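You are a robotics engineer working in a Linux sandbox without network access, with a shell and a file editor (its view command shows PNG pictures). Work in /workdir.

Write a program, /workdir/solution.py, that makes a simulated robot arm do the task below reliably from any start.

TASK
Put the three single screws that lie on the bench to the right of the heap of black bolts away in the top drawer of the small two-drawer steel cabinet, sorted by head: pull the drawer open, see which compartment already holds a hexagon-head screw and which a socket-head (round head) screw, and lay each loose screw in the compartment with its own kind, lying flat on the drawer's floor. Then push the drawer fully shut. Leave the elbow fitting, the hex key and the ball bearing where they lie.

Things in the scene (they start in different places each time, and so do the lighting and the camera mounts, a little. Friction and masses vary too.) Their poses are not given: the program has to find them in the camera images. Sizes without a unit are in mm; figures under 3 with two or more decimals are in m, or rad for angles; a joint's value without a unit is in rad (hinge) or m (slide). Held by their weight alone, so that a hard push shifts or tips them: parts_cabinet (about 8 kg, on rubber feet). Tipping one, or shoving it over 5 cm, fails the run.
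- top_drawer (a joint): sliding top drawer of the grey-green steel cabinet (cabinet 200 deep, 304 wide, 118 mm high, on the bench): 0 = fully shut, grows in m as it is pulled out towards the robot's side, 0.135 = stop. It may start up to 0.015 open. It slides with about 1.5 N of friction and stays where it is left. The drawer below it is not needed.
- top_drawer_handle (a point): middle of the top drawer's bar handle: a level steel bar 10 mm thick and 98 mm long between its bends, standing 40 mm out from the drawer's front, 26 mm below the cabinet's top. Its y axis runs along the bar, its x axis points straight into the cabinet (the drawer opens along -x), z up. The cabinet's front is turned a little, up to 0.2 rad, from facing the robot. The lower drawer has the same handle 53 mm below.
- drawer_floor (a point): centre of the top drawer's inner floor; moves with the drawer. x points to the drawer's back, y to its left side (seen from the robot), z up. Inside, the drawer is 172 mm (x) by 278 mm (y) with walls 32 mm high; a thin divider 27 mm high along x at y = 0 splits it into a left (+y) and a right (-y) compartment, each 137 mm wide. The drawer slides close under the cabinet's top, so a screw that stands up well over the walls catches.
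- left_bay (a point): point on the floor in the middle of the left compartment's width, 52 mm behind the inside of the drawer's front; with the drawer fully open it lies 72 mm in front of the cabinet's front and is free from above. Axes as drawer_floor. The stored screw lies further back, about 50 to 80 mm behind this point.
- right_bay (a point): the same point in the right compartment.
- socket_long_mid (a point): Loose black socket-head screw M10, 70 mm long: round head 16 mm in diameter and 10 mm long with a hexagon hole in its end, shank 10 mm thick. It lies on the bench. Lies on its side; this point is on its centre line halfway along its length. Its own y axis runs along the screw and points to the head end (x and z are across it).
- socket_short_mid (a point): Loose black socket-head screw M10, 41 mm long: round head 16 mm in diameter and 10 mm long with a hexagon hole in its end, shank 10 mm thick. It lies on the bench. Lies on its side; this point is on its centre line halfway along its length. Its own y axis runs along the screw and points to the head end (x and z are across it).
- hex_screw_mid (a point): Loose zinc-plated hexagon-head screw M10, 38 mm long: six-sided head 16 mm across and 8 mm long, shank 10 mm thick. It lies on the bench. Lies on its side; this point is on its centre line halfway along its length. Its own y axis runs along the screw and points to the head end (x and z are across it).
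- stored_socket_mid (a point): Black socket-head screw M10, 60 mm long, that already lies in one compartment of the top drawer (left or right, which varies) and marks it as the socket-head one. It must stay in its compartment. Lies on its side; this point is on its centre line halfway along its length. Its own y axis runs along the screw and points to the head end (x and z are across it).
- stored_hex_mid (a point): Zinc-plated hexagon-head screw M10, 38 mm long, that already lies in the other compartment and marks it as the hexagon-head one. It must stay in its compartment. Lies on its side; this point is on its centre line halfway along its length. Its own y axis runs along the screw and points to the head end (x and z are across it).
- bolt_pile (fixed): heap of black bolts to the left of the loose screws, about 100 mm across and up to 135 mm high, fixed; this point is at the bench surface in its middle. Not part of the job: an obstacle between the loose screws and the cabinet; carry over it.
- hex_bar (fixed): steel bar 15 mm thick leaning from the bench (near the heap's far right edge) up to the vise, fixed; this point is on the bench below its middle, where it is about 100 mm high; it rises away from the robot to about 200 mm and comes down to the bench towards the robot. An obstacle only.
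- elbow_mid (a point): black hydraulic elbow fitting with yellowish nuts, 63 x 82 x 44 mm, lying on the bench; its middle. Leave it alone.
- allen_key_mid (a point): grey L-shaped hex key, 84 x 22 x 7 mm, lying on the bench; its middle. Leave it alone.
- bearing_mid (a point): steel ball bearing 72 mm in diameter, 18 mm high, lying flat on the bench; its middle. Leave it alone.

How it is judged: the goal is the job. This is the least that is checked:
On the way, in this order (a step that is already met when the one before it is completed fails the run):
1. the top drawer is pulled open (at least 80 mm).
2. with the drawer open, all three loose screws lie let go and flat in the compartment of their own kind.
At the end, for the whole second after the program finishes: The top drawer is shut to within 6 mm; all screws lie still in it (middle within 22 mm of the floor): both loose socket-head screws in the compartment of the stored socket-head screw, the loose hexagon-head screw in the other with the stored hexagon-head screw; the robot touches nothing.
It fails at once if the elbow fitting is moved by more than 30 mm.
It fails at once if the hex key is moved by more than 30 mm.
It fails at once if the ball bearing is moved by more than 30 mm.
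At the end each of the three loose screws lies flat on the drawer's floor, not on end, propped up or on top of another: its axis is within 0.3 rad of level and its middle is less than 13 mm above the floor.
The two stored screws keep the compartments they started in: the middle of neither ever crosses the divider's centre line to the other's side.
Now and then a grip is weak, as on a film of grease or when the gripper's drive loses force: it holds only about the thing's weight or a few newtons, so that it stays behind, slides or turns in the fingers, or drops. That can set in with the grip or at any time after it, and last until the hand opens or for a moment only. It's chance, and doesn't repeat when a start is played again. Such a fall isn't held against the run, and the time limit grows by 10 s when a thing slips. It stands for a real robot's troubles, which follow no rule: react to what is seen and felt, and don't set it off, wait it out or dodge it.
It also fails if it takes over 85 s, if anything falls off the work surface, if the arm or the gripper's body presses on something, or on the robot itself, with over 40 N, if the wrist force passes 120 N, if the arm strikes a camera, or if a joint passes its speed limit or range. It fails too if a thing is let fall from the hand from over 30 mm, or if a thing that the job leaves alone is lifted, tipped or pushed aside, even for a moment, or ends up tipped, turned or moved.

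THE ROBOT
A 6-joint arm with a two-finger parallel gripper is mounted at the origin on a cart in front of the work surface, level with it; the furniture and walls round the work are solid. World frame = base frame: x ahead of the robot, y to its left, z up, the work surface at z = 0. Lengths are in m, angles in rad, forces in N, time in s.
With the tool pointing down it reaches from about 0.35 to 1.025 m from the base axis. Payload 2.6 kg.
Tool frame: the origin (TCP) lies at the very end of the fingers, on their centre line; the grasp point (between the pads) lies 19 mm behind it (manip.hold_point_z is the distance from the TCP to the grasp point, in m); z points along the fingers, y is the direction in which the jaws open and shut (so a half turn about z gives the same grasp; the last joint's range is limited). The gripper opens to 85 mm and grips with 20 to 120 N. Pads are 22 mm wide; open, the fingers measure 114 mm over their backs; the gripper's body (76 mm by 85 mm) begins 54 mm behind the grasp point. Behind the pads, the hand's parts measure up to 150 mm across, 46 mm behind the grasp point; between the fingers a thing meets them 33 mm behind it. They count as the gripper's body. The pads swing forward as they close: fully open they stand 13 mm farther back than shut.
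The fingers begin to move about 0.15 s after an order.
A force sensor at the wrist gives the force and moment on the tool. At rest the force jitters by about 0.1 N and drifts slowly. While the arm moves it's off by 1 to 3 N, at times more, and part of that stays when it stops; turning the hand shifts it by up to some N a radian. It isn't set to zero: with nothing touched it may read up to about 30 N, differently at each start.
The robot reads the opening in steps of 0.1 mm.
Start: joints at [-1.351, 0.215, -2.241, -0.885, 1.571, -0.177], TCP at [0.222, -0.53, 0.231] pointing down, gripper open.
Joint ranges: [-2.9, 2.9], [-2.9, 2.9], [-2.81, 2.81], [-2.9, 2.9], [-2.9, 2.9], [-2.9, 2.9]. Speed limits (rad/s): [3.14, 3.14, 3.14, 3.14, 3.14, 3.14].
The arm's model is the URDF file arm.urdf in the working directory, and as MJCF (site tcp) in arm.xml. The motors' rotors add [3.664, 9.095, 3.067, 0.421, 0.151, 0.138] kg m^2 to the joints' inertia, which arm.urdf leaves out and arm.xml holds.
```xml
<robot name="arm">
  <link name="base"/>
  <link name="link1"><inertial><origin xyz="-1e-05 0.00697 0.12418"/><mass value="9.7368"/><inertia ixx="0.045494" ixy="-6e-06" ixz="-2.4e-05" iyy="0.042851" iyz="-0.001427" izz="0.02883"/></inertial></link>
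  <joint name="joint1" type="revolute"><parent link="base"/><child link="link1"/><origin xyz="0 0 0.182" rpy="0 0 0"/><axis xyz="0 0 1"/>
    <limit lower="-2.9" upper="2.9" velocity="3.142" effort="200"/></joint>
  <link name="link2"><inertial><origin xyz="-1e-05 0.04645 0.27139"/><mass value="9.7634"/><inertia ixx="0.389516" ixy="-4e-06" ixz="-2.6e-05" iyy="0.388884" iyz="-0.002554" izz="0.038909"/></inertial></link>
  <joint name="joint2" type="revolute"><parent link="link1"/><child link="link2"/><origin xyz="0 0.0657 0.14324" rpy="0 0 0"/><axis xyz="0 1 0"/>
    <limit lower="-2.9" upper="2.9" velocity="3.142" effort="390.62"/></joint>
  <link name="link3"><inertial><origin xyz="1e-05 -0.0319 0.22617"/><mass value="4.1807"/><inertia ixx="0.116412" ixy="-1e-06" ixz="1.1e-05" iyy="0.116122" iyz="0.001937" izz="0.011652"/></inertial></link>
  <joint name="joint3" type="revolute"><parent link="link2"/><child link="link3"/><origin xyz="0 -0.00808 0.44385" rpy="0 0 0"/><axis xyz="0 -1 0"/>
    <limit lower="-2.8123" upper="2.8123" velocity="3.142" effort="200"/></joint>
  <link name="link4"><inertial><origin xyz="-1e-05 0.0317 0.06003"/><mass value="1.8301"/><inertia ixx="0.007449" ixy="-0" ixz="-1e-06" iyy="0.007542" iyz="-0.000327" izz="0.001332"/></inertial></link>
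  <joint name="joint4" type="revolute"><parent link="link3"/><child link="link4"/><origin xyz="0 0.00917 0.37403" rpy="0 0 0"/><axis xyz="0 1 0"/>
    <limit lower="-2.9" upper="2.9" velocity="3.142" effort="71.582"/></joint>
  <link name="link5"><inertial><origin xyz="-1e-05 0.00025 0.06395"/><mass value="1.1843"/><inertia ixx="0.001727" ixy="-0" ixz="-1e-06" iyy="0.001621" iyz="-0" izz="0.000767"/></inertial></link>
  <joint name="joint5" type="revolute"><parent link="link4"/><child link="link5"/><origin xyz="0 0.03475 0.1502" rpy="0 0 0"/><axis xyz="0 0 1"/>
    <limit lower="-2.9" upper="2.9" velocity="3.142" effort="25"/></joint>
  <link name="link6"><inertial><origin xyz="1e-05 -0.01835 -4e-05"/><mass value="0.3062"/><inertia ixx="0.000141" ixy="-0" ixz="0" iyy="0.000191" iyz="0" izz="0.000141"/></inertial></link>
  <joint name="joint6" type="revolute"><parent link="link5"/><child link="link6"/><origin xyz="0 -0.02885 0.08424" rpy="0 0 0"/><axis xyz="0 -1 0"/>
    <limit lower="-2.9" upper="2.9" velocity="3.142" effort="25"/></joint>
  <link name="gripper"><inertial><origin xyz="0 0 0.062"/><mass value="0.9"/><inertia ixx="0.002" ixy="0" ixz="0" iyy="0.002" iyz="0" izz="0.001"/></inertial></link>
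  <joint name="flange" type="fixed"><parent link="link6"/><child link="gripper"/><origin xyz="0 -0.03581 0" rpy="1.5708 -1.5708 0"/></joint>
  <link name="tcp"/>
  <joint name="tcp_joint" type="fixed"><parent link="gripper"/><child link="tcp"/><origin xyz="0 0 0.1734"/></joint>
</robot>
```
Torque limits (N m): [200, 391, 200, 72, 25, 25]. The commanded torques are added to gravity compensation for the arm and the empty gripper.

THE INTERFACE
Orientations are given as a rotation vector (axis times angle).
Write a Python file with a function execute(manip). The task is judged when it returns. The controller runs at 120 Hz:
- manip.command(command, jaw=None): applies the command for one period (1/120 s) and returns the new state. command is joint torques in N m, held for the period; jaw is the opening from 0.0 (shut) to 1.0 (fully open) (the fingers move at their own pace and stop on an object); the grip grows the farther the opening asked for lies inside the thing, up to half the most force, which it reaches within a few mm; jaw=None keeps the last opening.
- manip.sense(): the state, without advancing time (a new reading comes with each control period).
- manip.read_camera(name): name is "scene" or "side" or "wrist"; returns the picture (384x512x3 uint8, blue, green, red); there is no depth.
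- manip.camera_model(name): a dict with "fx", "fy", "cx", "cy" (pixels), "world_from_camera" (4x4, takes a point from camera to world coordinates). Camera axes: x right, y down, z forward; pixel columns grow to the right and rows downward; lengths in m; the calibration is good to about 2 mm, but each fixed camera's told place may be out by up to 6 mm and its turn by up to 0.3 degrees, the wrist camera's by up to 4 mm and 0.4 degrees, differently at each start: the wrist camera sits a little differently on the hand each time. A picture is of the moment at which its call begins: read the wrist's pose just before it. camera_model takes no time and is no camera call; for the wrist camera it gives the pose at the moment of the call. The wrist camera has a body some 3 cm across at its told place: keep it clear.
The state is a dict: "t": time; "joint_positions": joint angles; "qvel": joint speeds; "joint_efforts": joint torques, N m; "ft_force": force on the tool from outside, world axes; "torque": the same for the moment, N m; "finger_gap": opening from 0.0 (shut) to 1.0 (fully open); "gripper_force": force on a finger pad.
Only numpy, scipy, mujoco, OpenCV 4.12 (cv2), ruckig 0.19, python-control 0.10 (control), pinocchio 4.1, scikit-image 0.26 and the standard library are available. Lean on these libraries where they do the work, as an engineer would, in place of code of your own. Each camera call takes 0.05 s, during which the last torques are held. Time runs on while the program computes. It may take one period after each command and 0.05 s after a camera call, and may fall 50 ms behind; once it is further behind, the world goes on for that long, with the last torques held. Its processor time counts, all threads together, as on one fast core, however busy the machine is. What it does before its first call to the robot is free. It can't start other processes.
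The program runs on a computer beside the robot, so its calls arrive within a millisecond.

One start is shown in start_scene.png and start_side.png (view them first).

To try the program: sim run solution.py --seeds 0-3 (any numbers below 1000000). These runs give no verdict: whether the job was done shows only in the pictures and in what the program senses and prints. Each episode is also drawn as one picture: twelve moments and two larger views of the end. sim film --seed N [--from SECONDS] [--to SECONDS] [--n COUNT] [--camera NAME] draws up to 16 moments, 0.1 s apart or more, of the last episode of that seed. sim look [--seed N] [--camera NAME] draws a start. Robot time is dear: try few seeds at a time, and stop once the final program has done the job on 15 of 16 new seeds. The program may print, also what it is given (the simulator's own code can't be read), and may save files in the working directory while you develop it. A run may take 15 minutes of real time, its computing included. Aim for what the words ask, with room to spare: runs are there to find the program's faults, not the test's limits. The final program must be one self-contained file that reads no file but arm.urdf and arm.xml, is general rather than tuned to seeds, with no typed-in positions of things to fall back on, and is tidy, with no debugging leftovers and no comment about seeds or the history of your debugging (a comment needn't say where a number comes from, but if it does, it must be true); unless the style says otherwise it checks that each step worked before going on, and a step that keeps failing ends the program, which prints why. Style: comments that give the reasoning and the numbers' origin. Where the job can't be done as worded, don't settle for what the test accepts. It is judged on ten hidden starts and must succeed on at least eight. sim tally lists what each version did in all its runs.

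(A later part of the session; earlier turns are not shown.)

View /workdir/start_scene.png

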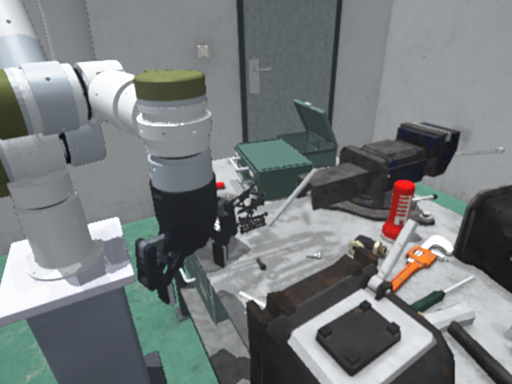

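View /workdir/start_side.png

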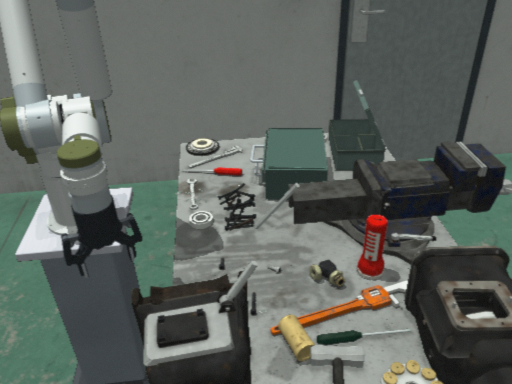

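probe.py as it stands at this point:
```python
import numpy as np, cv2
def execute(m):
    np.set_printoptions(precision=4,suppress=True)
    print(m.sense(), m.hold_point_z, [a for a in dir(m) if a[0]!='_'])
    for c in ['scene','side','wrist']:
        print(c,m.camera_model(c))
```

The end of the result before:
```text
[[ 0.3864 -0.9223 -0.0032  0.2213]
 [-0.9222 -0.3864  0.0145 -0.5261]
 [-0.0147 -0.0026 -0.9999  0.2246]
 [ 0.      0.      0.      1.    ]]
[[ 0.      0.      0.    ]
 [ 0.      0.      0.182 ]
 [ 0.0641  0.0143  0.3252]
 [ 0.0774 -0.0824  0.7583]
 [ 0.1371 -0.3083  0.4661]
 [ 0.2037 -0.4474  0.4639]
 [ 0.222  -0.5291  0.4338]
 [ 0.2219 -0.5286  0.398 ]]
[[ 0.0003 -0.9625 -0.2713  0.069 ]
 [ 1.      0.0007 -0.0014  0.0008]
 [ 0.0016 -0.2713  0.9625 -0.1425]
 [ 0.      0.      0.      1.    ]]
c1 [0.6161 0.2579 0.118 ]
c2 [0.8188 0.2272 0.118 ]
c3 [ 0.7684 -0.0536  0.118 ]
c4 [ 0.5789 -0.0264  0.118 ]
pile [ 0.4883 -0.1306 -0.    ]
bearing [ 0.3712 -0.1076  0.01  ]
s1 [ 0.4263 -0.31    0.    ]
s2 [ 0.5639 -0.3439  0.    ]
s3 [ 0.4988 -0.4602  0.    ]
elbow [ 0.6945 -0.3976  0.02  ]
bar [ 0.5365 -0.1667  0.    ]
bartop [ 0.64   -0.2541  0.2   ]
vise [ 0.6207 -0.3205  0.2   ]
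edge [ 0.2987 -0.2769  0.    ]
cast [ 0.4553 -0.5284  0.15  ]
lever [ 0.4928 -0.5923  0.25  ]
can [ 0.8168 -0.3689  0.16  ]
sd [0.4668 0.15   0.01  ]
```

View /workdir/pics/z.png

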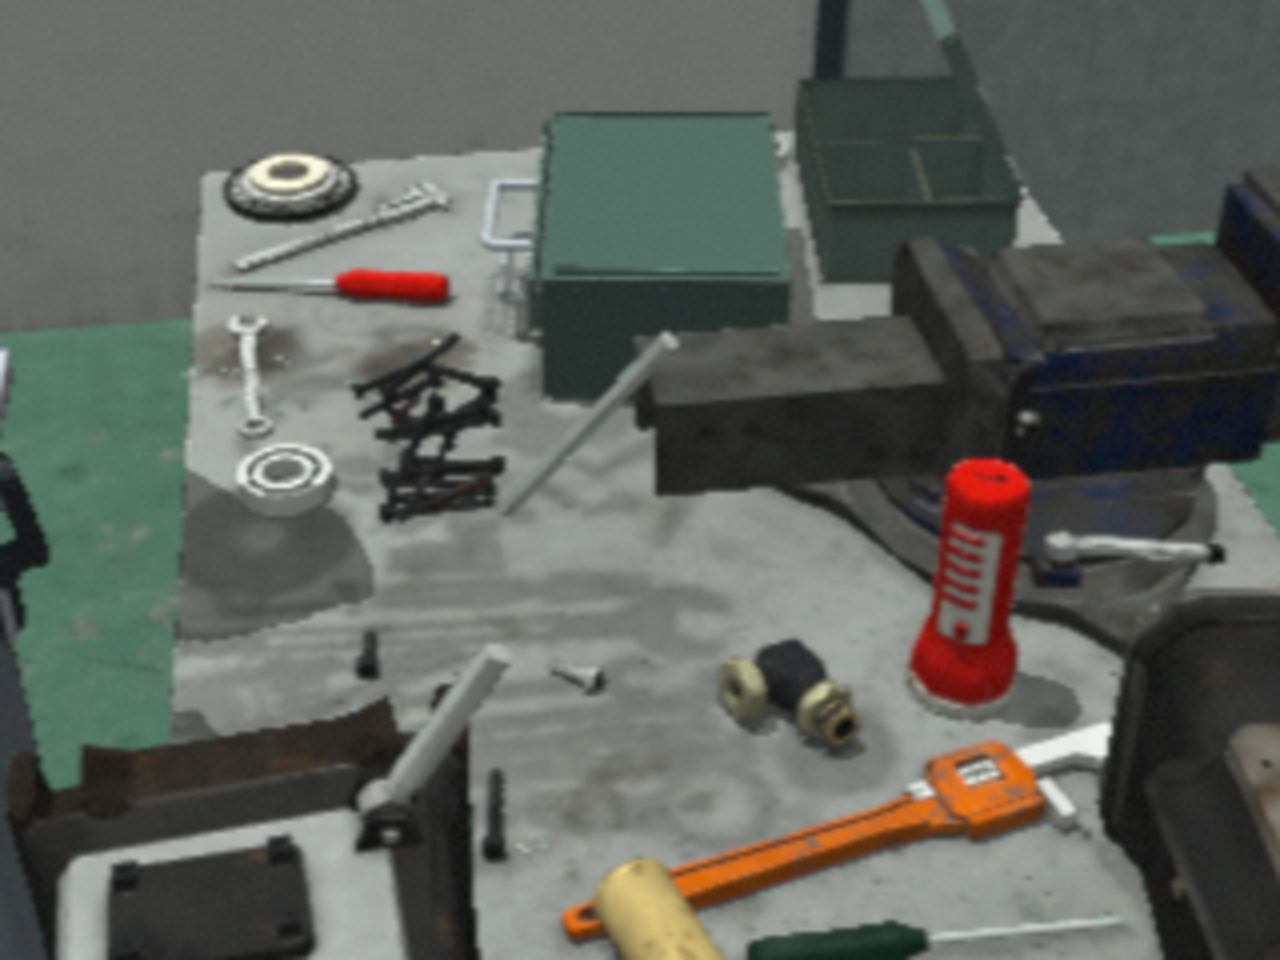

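```bash
cd /workdir; mkdir -p dev data; cat > dev/arm.py <<'E'
import numpy as np, mujoco, cv2
from scipy.spatial.transform import Rotation as Rot
DT=1/120
def pose_rot(yaw,tilt=0.):
    c,s=np.cos(yaw),np.sin(yaw)
    return np.array([[c,s,0],[s,-c,0],[0,0,-1.]])@Rot.from_rotvec([0,tilt,0]).as_matrix()
class Arm:
    def __init__(s,manip):
        s.m=mujoco.MjModel.from_xml_path('arm.xml');s.d=mujoco.MjData(s.m);s.m.opt.gravity[:]=0
        s.manip=manip;s.s=manip.sense();s.q=s.s['joint_positions'].copy();s.qd=np.zeros(6);s.I=np.zeros(6);s.jaw=1.;s.log=[]
    def fk(s,q):
        s.d.qpos[:]=q;mujoco.mj_kinematics(s.m,s.d);return s.d.site_xpos[0].copy(),s.d.site_xmat[0].reshape(3,3).copy()
    def ik(s,p,R,q):
        q=q.copy();J=np.zeros((6,6))
        for i in range(20):
            p0,R0=s.fk(q);E=R@R0.T
            e=np.r_[p-p0,.5*(E[2,1]-E[1,2]),.5*(E[0,2]-E[2,0]),.5*(E[1,0]-E[0,1])]
            if abs(e).max()<1e-7:break
            mujoco.mj_comPos(s.m,s.d);mujoco.mj_jacSite(s.m,s.d,J[:3],J[3:],0);q+=np.linalg.solve(J,e)
        return q
    def step(s,q,qd,qdd):
        e=q-s.s['joint_positions'];w=30.
        s.I+=e*DT
        s.d.qpos[:]=s.s['joint_positions'];s.d.qvel[:]=s.s['qvel']
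        s.d.qacc[:]=qdd+w*w*(e+6*s.I)+1.8*w*(qd-s.s['qvel'])
        mujoco.mj_inverse(s.m,s.d);tau=s.d.qfrc_inverse.copy()
        s.log.append(np.r_[s.s['t'],q,qd,s.s['joint_positions'],s.s['qvel'],tau,s.s['ft_force'],s.s['finger_gap'],s.s['gripper_force']])
        s.s=s.manip.command(tau,s.jaw);s.q=q
    def hold(s,T):
        for i in range(int(T/DT)):s.step(s.q,np.zeros(6),np.zeros(6))
    def move(s,p,yaw,T,tilt=0):
        p0,R0=s.fk(s.q);R1=pose_rot(yaw,tilt);rv=Rot.from_matrix(R1@R0.T).as_rotvec();n=int(T/DT)
        Q=[s.q]
        def f(i):
            u=min(i/n,1);u=u**3*(10-15*u+6*u*u)
            return s.ik(p0+(np.array(p)-p0)*u,Rot.from_rotvec(rv*u).as_matrix()@R0,Q[-1])
        Q.append(s.q)
        for i in range(n+1):
            Q.append(f(i+1));a,b,c=Q[-3:]
            s.step(b,(c-a)/2/DT,(c-2*b+a)/DT**2)
    def snap(s,name='wrist'):
        c=s.manip.camera_model(name);p,R=s.fk(s.s['joint_positions']);im=s.manip.read_camera(name);s.s=s.manip.sense()
        return dict(im=im,c=c,p=p,R=R)
E
cat > dev/survey.py <<'E'
import pickle,time,os
def execute(m):
    a=Arm(m);S={}
    S['side0']=a.snap('side')
    a.move([.25,-.48,.36],-1.1,1.);
    a.move([.44,-.36,.30],-.5,1.2);a.hold(.3);S['s0']=a.snap()
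    a.move([.42,-.36,.22],0,1.);a.hold(.3);S['s1']=a.snap()
    a.move([.45,-.2,.3],0,1.);a.hold(.3);S['s2']=a.snap()
    a.move([.50,.1,.28],0,1.2);a.hold(.3);S['c0']=a.snap();S['side']=a.snap('side');S['scene']=a.snap('scene')
    a.move([.48,.1,.22],0,1.2,.5);a.hold(.3);S['c1']=a.snap()
    a.jaw=0;a.hold(1.2);S['c2']=a.snap()
    S['log']=np.array(a.log)
    pickle.dump(S,open('data/sv%d.pkl'%len(os.listdir('data')),'wb'))
E
cat dev/arm.py dev/survey.py > probe.py; sim run probe.py --seeds 0-3; ls data pics
cat > dev/show.py <<'E'
import pickle,sys,cv2,numpy as np
def sheet(ims,cols=3,out='pics/z.png',sc=1):
    ims=list(ims)
    while len(ims)%cols: ims.append(np.zeros_like(ims[0]))
    o=np.vstack([np.hstack(ims[i:i+cols]) for i in range(0,len(ims),cols)])
    cv2.imwrite(out,cv2.resize(o,None,fx=sc,fy=sc,interpolation=cv2.INTER_CUBIC))
if __name__=='__main__':
    S=pickle.load(open(sys.argv[1],'rb'));sheet([v['im'] for k,v in S.items() if k!='log'])
E
python dev/show.py data/sv0.pkl
```

View /workdir/pics/z.png

```text
seed 0: ran (11.1 s)
  peaks (forces smoothed over 0.04 s; joint_speed as a share of its limit): {'wrist_N': 2.42, 'joint_speed': 0.87}
seed 1: ran (11.1 s)
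  peaks (forces smoothed over 0.04 s; joint_speed as a share of its limit): {'wrist_N': 2.41, 'joint_speed': 0.87}
seed 2: ran (11.1 s)
  peaks (forces smoothed over 0.04 s; joint_speed as a share of its limit): {'wrist_N': 2.42, 'joint_speed': 0.87}
seed 3: ran (11.1 s)
  peaks (forces smoothed over 0.04 s; joint_speed as a share of its limit): {'wrist_N': 2.41, 'joint_speed': 0.87}
seed 0 drawn, picture: /workdir/pics/film_5_0.png
seed 1 drawn, picture: /workdir/pics/film_5_1.png
seed 2 drawn, picture: /workdir/pics/film_5_2.png
seed 3 drawn, picture: /workdir/pics/film_5_3.png
4 run
data:
sv0.pkl
sv1.pkl
sv2.pkl
sv3.pkl

pics:
film_5_0.png
film_5_1.png
film_5_2.png
film_5_3.png
look_1.png
look_2.png
z.png
```

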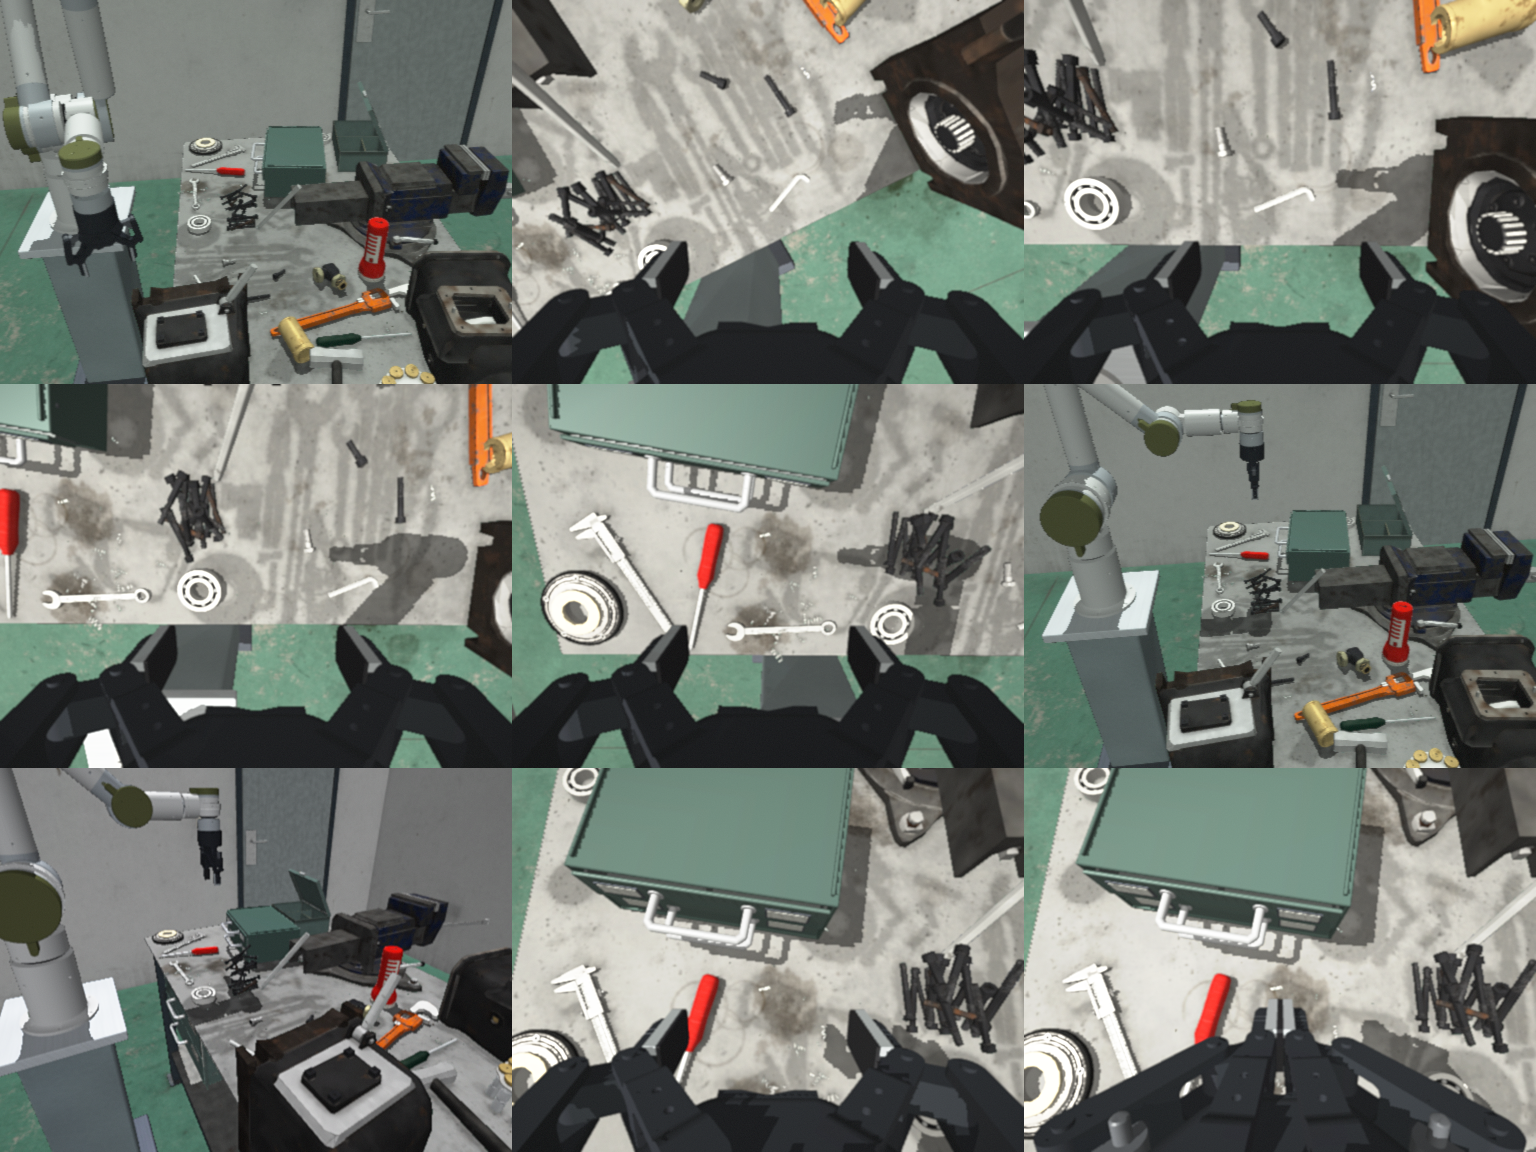

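```bash
cd /workdir; python -c "
import pickle,numpy as np,sys
sys.path.insert(0,'dev');from show import *
np.set_printoptions(precision=4,suppress=True,linewidth=200)
S=pickle.load(open('data/sv0.pkl','rb'));L=S['log']
for r in L[::15]: print('%.2f'%r[0],(r[1:7]-r[13:19])*1000,r[19:25].round(2),r[31:34].round(1),r[34:].round(3))
A=[pickle.load(open('data/sv%d.pkl'%i,'rb')) for i in range(4)]
sheet([s[k]['im'] for s in A for k in ['s0','s1','c1']])
for s in A:
  v=s['s0'];T=np.eye(4);T[:3,:3]=v['R'];T[:3,3]=v['p'];print(np.linalg.inv(T)@v['c']['world_from_camera'],v['c']['fx'],v['c']['cx'],v['c']['cy'])
"
```

View /workdir/pics/z.png

```text
0.05 [ 0.0883 -0.1516  0.1914 -0.1767 -0.0129  0.0053] [ 0. -0. -0.  0. -0.  0.] [-0.4 -1.8 -8.5] [1. 0.]
0.17 [ 1.3539 -2.4144  1.5773  5.3483  0.0937 -0.0889] [ 0.02 -0.14  0.    0.05 -0.   -0.  ] [-0.9 -2.3 -9.3] [1. 0.]
0.30 [ 0.5046 -0.5975  1.5847  7.2518  0.0397 -0.5828] [ 0.07 -0.37  0.08  0.46 -0.    0.  ] [-0.4 -2.4 -9. ] [1. 0.]
0.42 [ 0.0632 -0.0926  0.6444  3.2792  0.0939 -1.4195] [ 0.12 -0.55  0.16  0.7   0.    0.  ] [-0.8 -2.5 -9.5] [1. 0.]
0.55 [ 0.0987 -0.2506  0.4406  1.1523  0.1467 -2.0874] [ 0.13 -0.57  0.24  0.79 -0.    0.  ] [-0.  -1.5 -8.1] [1. 0.]
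0.68 [ 0.0453  0.1197 -0.042   0.3642  0.074  -2.2945] [ 0.12 -0.44  0.25  0.69 -0.    0.  ] [-0.2 -1.3 -8. ] [1. 0.]
0.80 [ 0.0501  0.1456 -0.0809 -0.4542 -0.0143 -2.1052] [ 0.08 -0.26  0.19  0.44 -0.    0.  ] [-0.4 -1.7 -6.4] [1. 0.]
0.93 [ 0.1201 -0.0462  0.0248 -1.0748 -0.0333 -1.9058] [ 0.03 -0.09  0.07  0.15  0.    0.  ] [-0.4 -1.7 -7.4] [1. 0.]
1.05 [ 0.0781 -0.0612 -0.0364 -0.9829 -0.0208 -1.1613] [ 0.   -0.01  0.   -0.    0.   -0.02] [-0.  -2.2 -8.1] [1. 0.]
1.18 [ 0.0942  0.4625 -1.4331 -2.3912  0.1714  0.1459] [ 0.08 -0.   -0.    0.   -0.   -0.04] [-1.4 -2.6 -8.1] [1. 0.]
1.30 [  0.171    2.4454  -4.1352 -11.4916   0.2259  -0.0407] [ 0.26 -0.   -0.1  -0.01 -0.   -0.12] [-1.1 -3.6 -7.8] [1. 0.]
1.43 [  0.4149   2.2203  -2.0548 -10.9035   0.2325  -0.2488] [ 0.47  0.09 -0.15 -0.28 -0.   -0.21] [-1.2 -3.6 -8.9] [1. 0.]
1.55 [ 0.2146  0.7947 -0.4658 -3.8923  0.1032 -0.2831] [ 0.61  0.17 -0.13 -0.32 -0.   -0.26] [-0.4 -1.7 -8.8] [1. 0.]
1.68 [ 0.0561  0.329  -0.1028 -0.8939 -0.02   -0.2072] [ 0.65  0.25 -0.06 -0.32  0.   -0.28] [ 0.1 -1.7 -8.4] [1. 0.]
1.80 [ 0.0296  0.0573  0.0963 -0.0711 -0.1386 -0.0418] [ 0.58  0.28 -0.   -0.28  0.   -0.26] [ 0.1 -1.4 -8.5] [1. 0.]
1.93 [ 0.034   0.0749  3.6618  2.0612 -0.2227  0.1319] [ 0.41  0.23  0.03 -0.2   0.   -0.19] [-0.8 -1.4 -8.7] [1. 0.]
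2.05 [-0.0423  0.3678  2.0398  2.0305 -0.2141  0.2658] [ 0.21  0.13  0.05 -0.08  0.   -0.1 ] [ 0.9 -1.7 -7.9] [1. 0.]
2.17 [-0.0324 -0.1066  0.8603  0.6515 -0.1463  0.2867] [ 0.04  0.02  0.02 -0.01 -0.   -0.02] [ 0.3 -1.2 -8.5] [1. 0.]
2.30 [-0.0621 -0.0855  0.1861  0.5571 -0.0023  0.3002] [ 0.  0.  0. -0. -0. -0.] [-0.3 -1.8 -8.2] [1. 0.]
2.42 [-0.221  -0.0908 -0.1056  0.6347 -0.01    0.3143] [ 0.  0.  0. -0.  0.  0.] [-0.2 -1.5 -7.9] [1. 0.]
2.55 [-0.2363 -0.2005  0.0235  0.5347 -0.0193  0.3123] [-0.  0.  0.  0. -0.  0.] [-0.3 -1.9 -8.4] [1. 0.]
2.73 [-0.6196  0.2182 -1.7922 -1.6898 -0.0206 -0.526 ] [ 0.    0.03 -0.   -0.04  0.   -0.14] [-0.  -1.3 -8.2] [1. 0.]
2.85 [-2.5589 -0.1563 -3.1384 -2.84   -0.1079 -1.0393] [-0.02  0.1  -0.17 -0.26  0.   -0.5 ] [-0.3 -1.  -7.8] [1. 0.]
2.98 [-1.1878  0.0389 -1.5666 -1.45    0.0226 -1.3141] [-0.05  0.18 -0.26 -0.44  0.   -0.83] [-0.1 -2.2 -7.2] [1. 0.]
3.10 [-0.3037 -0.053  -0.3623 -0.8206  0.028  -1.1126] [-0.06  0.24 -0.28 -0.52  0.   -0.99] [-0.3 -1.4 -8.7] [1. 0.]
3.23 [-0.0832  0.0278 -0.0582 -0.2647  0.0065 -0.4086] [-0.05  0.25 -0.24 -0.49  0.   -0.9 ] [-0.3 -2.4 -8.6] [1. 0.]
3.35 [-0.0357  0.1045 -0.0371  0.2332  0.0062  0.4587] [-0.03  0.18 -0.15 -0.34  0.   -0.61] [ 0.1 -2.2 -8.1] [1. 0.]
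3.48 [-0.0256  0.0162  0.1528  0.5923  0.0423  1.13  ] [-0.01  0.07 -0.06 -0.13 -0.   -0.24] [-0.8 -1.6 -8.6] [1. 0.]
3.60 [-0.0793  0.0403  0.1233  0.7529 -0.0044  1.2376] [-0.  0. -0. -0. -0. -0.] [-0.4 -1.6 -8. ] [1. 0.]
3.73 [ 0.0489 -0.2367  0.2432  0.7177 -0.0428  1.2295] [-0.  0.  0. -0. -0. -0.] [-0.6 -1.6 -7.8] [1. 0.]
3.85 [ 0.008  -0.162   0.1587  0.784  -0.0233  1.2329] [-0.  0. -0. -0. -0.  0.] [-0.3 -1.5 -7.9] [1. 0.]
4.03 [ 0.2812 -0.5818  0.061   1.0345  0.0347  1.4918] [ 0.  0. -0.  0. -0. -0.] [-0.4 -1.8 -8.2] [1. 0.]
4.15 [ 2.9164 -3.7541  0.551   9.1758  0.3139  9.7175] [ 0.16 -0.23 -0.08  0.04  0.    0.07] [-1.7 -2.8 -9.5] [1. 0.]
4.28 [ 1.223  -1.7353  0.7345  9.7192  0.2383  8.1818] [ 0.32 -0.45 -0.12  0.39  0.    0.37] [-0.5 -2.6 -8.8] [1. 0.]
4.40 [ 0.1826  0.1197 -0.2455  4.1286  0.0643  3.0776] [ 0.46 -0.58 -0.09  0.53 -0.    0.49] [-1.1 -2.3 -8.1] [1. 0.]
4.53 [ 0.1137 -0.1367  0.1869  0.923  -0.0669  0.9288] [ 0.5  -0.56 -0.01  0.56 -0.    0.51] [-1.4 -1.2 -7.7] [1. 0.]
4.65 [ 0.2092 -0.0796  2.4051  1.1672 -0.1821  0.0916] [ 0.42 -0.4  -0.    0.43  0.    0.42] [ 0.  -1.3 -7.5] [1. 0.]
4.78 [ 0.1989  0.3151  2.5854  1.5973 -0.2103 -0.4068] [ 0.23 -0.2   0.06  0.25 -0.    0.23] [ 0.8 -0.7 -7.6] [1. 0.]
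4.90 [ 0.127  -0.049   1.1536 -0.178  -0.1278 -0.6736] [ 0.05 -0.04  0.02  0.05 -0.    0.04] [-0.4 -1.  -8.3] [1. 0.]
5.03 [-0.0286 -0.0284  0.2931 -0.5023  0.0031 -0.6784] [ 0. -0.  0. -0. -0. -0.] [-0.2 -2.  -8.5] [1. 0.]
5.15 [-0.2495  0.3485 -0.1493 -0.3859 -0.0021 -0.6753] [-0.  0.  0.  0.  0.  0.] [-0.5 -2.  -8.2] [1. 0.]
5.28 [-0.2393  0.3273 -0.0859 -0.3901  0.0081 -0.6761] [-0.  0.  0. -0.  0. -0.] [-0.4 -1.9 -8. ] [1. 0.]
5.45 [ 0.4607 -0.4823 -1.5491 -0.8813  0.2155  0.8038] [ 0.11 -0.03 -0.   -0.   -0.    0.1 ] [-0.6 -3.1 -8.8] [1. 0.]
5.58 [ 0.0106  0.0012 -3.3165 -2.7794  0.2771  1.0504] [ 0.37 -0.08 -0.13  0.    0.    0.37] [-1.1 -2.5 -7.6] [1. 0.]
5.70 [ 0.0892  0.3948 -2.0551 -8.1651  0.2734  1.1648] [ 0.68 -0.09 -0.15 -0.   -0.    0.67] [ 0.1 -3.  -7.5] [1. 0.]
5.83 [ 0.2496  0.126  -0.8707 -9.4119  0.1637  1.1526] [ 0.92  0.   -0.1  -0.15 -0.    0.92] [-0.3 -2.2 -8.8] [1. 0.]
5.95 [ 0.2468  3.9027 -0.0798 -4.3731 -0.0927  0.8004] [ 1.    0.17  0.   -0.18 -0.    1.01] [-0.9 -1.5 -7.9] [1. 0.]
6.08 [ 0.2157  1.4696  4.6647  0.2307 -0.2581  0.169 ] [ 0.89  0.27  0.14 -0.15  0.    0.89] [-1.7 -0.5 -8.2] [1. 0.]
6.20 [-0.0391  0.414   2.091   0.9587 -0.3398 -0.5251] [ 0.63  0.26  0.17 -0.09  0.    0.63] [ 0.3  0.4 -9.1] [1. 0.]
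6.33 [-0.2452  0.3579  0.3021  0.5966 -0.3471 -1.0252] [ 0.31  0.15  0.1  -0.04  0.    0.31] [-0.   0.  -7.9] [1. 0.]
6.45 [-0.2382 -0.0227  0.1189  0.0838 -0.2102 -1.1515] [ 0.07  0.03  0.02 -0.01  0.    0.06] [-0.1 -0.9 -7.9] [1. 0.]
6.58 [-0.2023 -0.1416  0.0534  0.1361  0.0028 -0.986 ] [ 0.  0. -0. -0. -0. -0.] [-0.3 -2.1 -8.7] [1. 0.]
6.70 [-0.3357 -0.0981 -0.0411  0.21   -0.0148 -1.0009] [ 0.  0.  0. -0.  0.  0.] [-0.2 -1.8 -8.2] [1. 0.]
6.83 [-0.3472 -0.1076  0.0015  0.2053  0.0053 -0.9951] [-0.  0. -0.  0. -0. -0.] [-0.5 -1.8 -8. ] [1. 0.]
7.10 [-0.3721 -0.0232 -3.174  -2.2198 -0.0278 -1.0053] [-0.    0.01 -0.06 -0.16  0.    0.  ] [-0.1 -1.5 -8. ] [1. 0.]
7.22 [-0.4185 -0.2599 -2.5595 -3.0564  0.0652 -1.0373] [ 0.    0.06 -0.38 -0.72  0.    0.  ] [-0.2 -1.5 -8.6] [1. 0.]
7.35 [-0.6312  0.4421 -1.5237 -2.0555  0.236  -1.1288] [-0.    0.21 -0.64 -1.37 -0.   -0.  ] [-0.5 -1.3 -7.6] [1. 0.]
7.47 [-0.9638  0.4973 -0.7991 -1.9829  0.5575 -1.2462] [-0.    0.53 -0.79 -2.03  0.    0.  ] [-0.1 -2.2 -7.3] [1. 0.]
7.60 [-1.2326  0.4232 -0.4098 -1.8567  0.9157 -1.3802] [ 0.    1.02 -0.77 -2.57  0.   -0.  ] [-0.2 -1.8 -7.6] [1. 0.]
7.72 [-1.19    0.2553 -0.2333 -0.9774  1.2654 -1.4882] [-0.01  1.43 -0.58 -2.72 -0.   -0.  ] [-0.8 -1.9 -9. ] [1. 0.]
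7.85 [-0.3166  0.0927  0.235   0.5426  1.6781 -1.5672] [-0.    1.36 -0.32 -2.2  -0.    0.  ] [-1.4 -2.2 -8.6] [1. 0.]
7.97 [-0.1794  0.0161  0.6403  2.2802  1.9297 -1.6077] [-0.    0.79 -0.12 -1.19 -0.    0.  ] [-1.  -1.8 -8.1] [1. 0.]
8.10 [-0.2159 -0.2225  0.7276  3.1399  1.9989 -1.6054] [-0.    0.19 -0.02 -0.27  0.    0.  ] [-0.5 -1.8 -7.7] [1. 0.]
8.22 [-0.1651 -0.3184  0.6008  3.0245  2.0057 -1.6106] [-0.    0.01  0.   -0.    0.    0.  ] [-0.6 -1.7 -7.6] [1. 0.]
8.35 [ 0.0284 -0.8215  0.6086  2.9333  0.7489 -1.6383] [ 0.    0.   -0.    0.    0.02  0.  ] [-0.3 -1.5 -7.7] [1. 0.]
8.47 [ 0.0617 -0.8625  0.5917  2.9161 -0.0918 -1.6053] [ 0.  0.  0. -0.  0. -0.] [-0.2 -1.7 -8. ] [1. 0.]
8.65 [ 0.0525 -0.8733  0.5952  2.8921 -0.1306 -1.6179] [-0. -0. -0. -0. -0.  0.] [-0.2 -1.6 -8.1] [1. 0.]
8.78 [ 0.0375 -0.8991  0.607   2.9085 -0.101  -1.6201] [-0.  0.  0. -0. -0.  0.] [-0.3 -1.7 -7.8] [0.896 0.   ]
8.90 [ 0.0506 -0.8568  0.5836  2.8991 -0.1103 -1.3022] [-0.    0.   -0.   -0.    0.   -0.02] [-0.2 -1.6 -8.3] [0.691 0.   ]
9.03 [ 0.0774 -0.8677  0.5831  2.8904 -0.1347  0.2331] [-0. -0. -0. -0.  0. -0.] [-0.5 -1.7 -8.1] [0.47 0.  ]
9.15 [ 0.0397 -0.884   0.615   2.8991 -0.0994  0.2849] [-0. -0.  0. -0. -0.  0.] [-0.2 -1.8 -8.1] [0.236 0.   ]
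9.28 [ 0.0667 -0.8755  0.6025  2.8958 -0.1419  0.2926] [ 0.  0.  0.  0.  0. -0.] [ 0.  -1.7 -8.1] [0.014 0.   ]
9.40 [ 0.0512 -0.2965  0.5906  0.9351 -0.1188  0.2789] [ 0.   -0.   -0.    0.01 -0.   -0.  ] [-0.4 -1.5 -7.9] [0. 0.]
9.53 [ 0.0465 -0.0451  0.5892  0.0937 -0.1194  0.2892] [ 0. -0. -0.  0. -0. -0.] [-0.6 -1.8 -7.9] [0. 0.]
9.65 [ 0.0631 -0.0196  0.6049 -0.0182 -0.0975  0.2767] [ 0.  0.  0.  0.  0. -0.] [-0.5 -1.7 -8. ] [0. 0.]
[[ 0.0003 -0.9625 -0.2712  0.0691]
 [ 1.      0.0006 -0.0014  0.0008]
 [ 0.0015 -0.2712  0.9625 -0.1426]
 [ 0.      0.      0.      1.    ]] 268.46750933453103 255.6654064235747 193.56773194843947
[[ 0.0003 -0.9625 -0.2712  0.0691]
 [ 1.      0.0007 -0.0014  0.0008]
 [ 0.0015 -0.2712  0.9625 -0.1426]
 [ 0.      0.      0.      1.    ]] 268.46750933453103 255.6654064235747 193.56773194843947
[[ 0.0002 -0.9625 -0.2712  0.0691]
 [ 1.      0.0006 -0.0013  0.0008]
 [ 0.0015 -0.2712  0.9625 -0.1426]
 [ 0.      0.      0.      1.    ]] 268.46750933453103 255.6654064235747 193.56773194843947
[[ 0.0002 -0.9625 -0.2712  0.0691]
 [ 1.      0.0006 -0.0014  0.0008]
 [ 0.0015 -0.2712  0.9625 -0.1425]
 [ 0.      0.      0.      1.    ]] 268.46750933453103 255.6654064235747 193.56773194843947
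```

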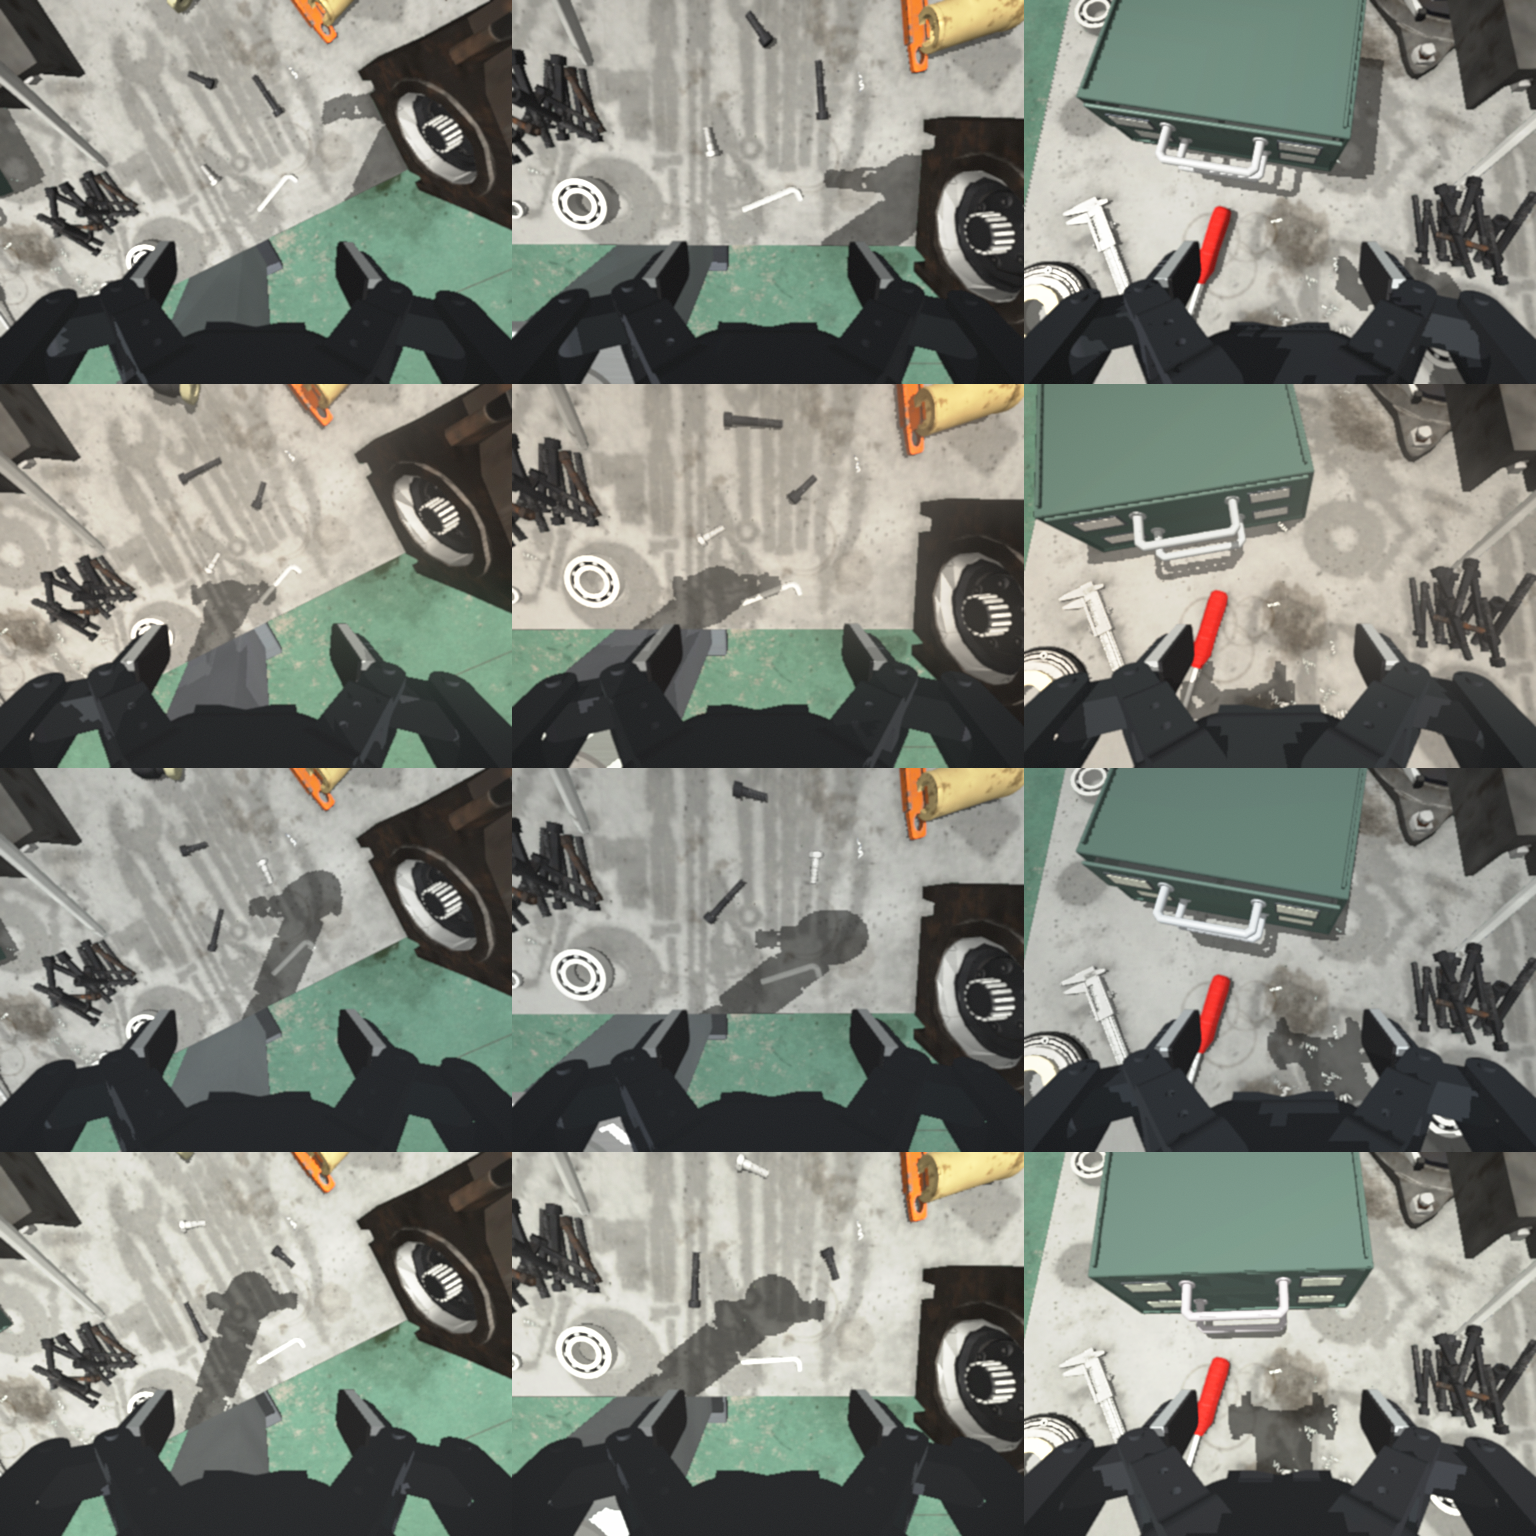

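```bash
cd /workdir; cat > dev/fric.py <<'E'
import pickle,numpy as np,mujoco
from scipy.signal import savgol_filter as sg
np.set_printoptions(precision=3,suppress=True,linewidth=200)
m=mujoco.MjModel.from_xml_path('arm.xml');d=mujoco.MjData(m);m.opt.gravity[:]=0
for i in range(4):
    L=pickle.load(open('data/sv%d.pkl'%i,'rb'))['log'];q=L[:,13:19];v=L[:,19:25];a=sg(v,9,2,deriv=1,delta=1/120,axis=0);tau=sg(L[:,25:31],9,2,axis=0)
    T=[]
    for k in range(len(L)):
        d.qpos[:]=q[k];d.qvel[:]=v[k];d.qacc[:]=a[k];mujoco.mj_inverse(m,d);T.append(d.qfrc_inverse.copy())
    T=np.array(T);r=tau-T
    for j in [0,1,2,3,5]:
        k=abs(v[:,j])>.04;A=np.c_[np.sign(v[k,j]),v[k,j],np.ones(k.sum()),T[k,j]];x=np.linalg.lstsq(A,r[k,j])[0];print(i,j,x,np.std(r[k,j]-A@x).round(3))
    print('j5',abs(L[:,29]).max(), 'noise',q[-20:].std(0)*1e3,v[-20:].std(0)*1e3)
M=np.zeros((6,6));mujoco.mj_fullM(m,M,d.qM) if hasattr(d,'qM') else None;print(M)
E
python dev/fric.py
cat > dev/cal.py <<'E'
import pickle,numpy as np,cv2,sys,time
from scipy.optimize import least_squares
from scipy.spatial.transform import Rotation as Rot
sys.path.insert(0,'dev');from show import *
np.set_printoptions(precision=2,suppress=True,linewidth=200)
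def H(v,z):
    c=v['c'];K=np.array([[c['fx'],0,c['cx']],[0,c['fy'],c['cy']],[0,0,1]]);P=K@np.linalg.inv(c['world_from_camera'])[:3]
    return np.c_[P[:,0],P[:,1],P[:,2]*z+P[:,3]]
def ortho(v,z,x1,y1,n,res):
    G=np.array([[0,-res,x1],[-res,0,y1],[0,0,1]]);return cv2.warpPerspective(v['im'],H(v,z)@G,n,flags=cv2.INTER_CUBIC|cv2.WARP_INVERSE_MAP)
A=[pickle.load(open('data/sv%d.pkl'%i,'rb')) for i in range(4)]
sheet([ortho(s[k],z,.75,.35,(600,380),.00075) for s in A for k,z in [('c0',.092),('c1',.092),('c1',.118)]])
E
python dev/cal.py
```

View /workdir/pics/z.png

```text
0 0 [8.358 4.046 0.111 0.003] 0.377
0 1 [21.651 15.433  0.009  0.007] 0.908
0 2 [9.409 3.97  0.025 0.047] 0.563
0 3 [ 3.954  1.137 -0.     0.015] 0.161
0 5 [1.065 0.411 0.001 0.015] 0.007
j5 1.4074185665774832 noise [0.015 0.015 0.013 0.015 0.011 0.011] [0.422 0.372 0.846 0.4   0.365 0.338]
1 0 [8.355 4.054 0.11  0.003] 0.376
1 1 [21.649 15.434  0.01   0.007] 0.91
1 2 [9.408 3.972 0.024 0.047] 0.562
1 3 [ 3.954  1.138 -0.     0.015] 0.163
1 5 [1.065 0.411 0.001 0.015] 0.008
j5 1.3959756682079105 noise [0.015 0.011 0.01  0.016 0.02  0.018] [0.357 0.239 0.352 0.333 0.318 0.333]
2 0 [8.357 4.046 0.113 0.004] 0.385
2 1 [21.647 15.438  0.011  0.007] 0.914
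2 2 [9.408 3.973 0.025 0.046] 0.564
2 3 [ 3.954  1.138 -0.     0.015] 0.163
2 5 [1.064 0.411 0.001 0.015] 0.007
j5 1.3995051649866972 noise [0.014 0.013 0.01  0.009 0.012 0.014] [0.367 0.316 0.884 0.438 0.34  0.31 ]
3 0 [8.355 4.052 0.111 0.003] 0.376
3 1 [21.647 15.439  0.011  0.007] 0.917
3 2 [9.412 3.966 0.029 0.047] 0.564
3 3 [ 3.954  1.137 -0.     0.015] 0.163
3 5 [1.065 0.411 0.001 0.015] 0.007
j5 1.393698429397264 noise [0.015 0.012 0.016 0.014 0.013 0.014] [0.255 0.41  1.543 0.357 0.281 0.261]
Traceback (most recent call last):
  File "/workdir/dev/fric.py", line 14, in <module>
    M=np.zeros((6,6));mujoco.mj_fullM(m,M,d.qM) if hasattr(d,'qM') else None;print(M)
                      ~~~~~~~~~~~~~~~^^^^^^^^^^
TypeError: mj_fullM(): incompatible function arguments. The following argument types are supported:
    1. (m: mujoco._structs.MjModel, d: mujoco._structs.MjData, dst: typing.Annotated[numpy.typing.NDArray[numpy.float64], "[m, n]", "flags.writeable", "flags.c_contiguous"]) -> None

Invoked with: <mujoco._structs.MjModel object at 0x7f80c1f9b670>, array([[0., 0., 0., 0., 0., 0.],
       [0., 0., 0., 0., 0., 0.],
       [0., 0., 0., 0., 0., 0.],
       [0., 0., 0., 0., 0., 0.],
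       [0., 0., 0., 0., 0., 0.],
       [0., 0., 0., 0., 0., 0.]]), array([ 4.959, 11.033, -0.266,  3.856,  0.022, -0.151,  0.575, -0.009,  0.252, -0.02 ,  0.169, -0.   , -0.   , -0.   ,  0.055,  0.139,  0.   ,  0.   , -0.   ,  0.   , -0.001])
```

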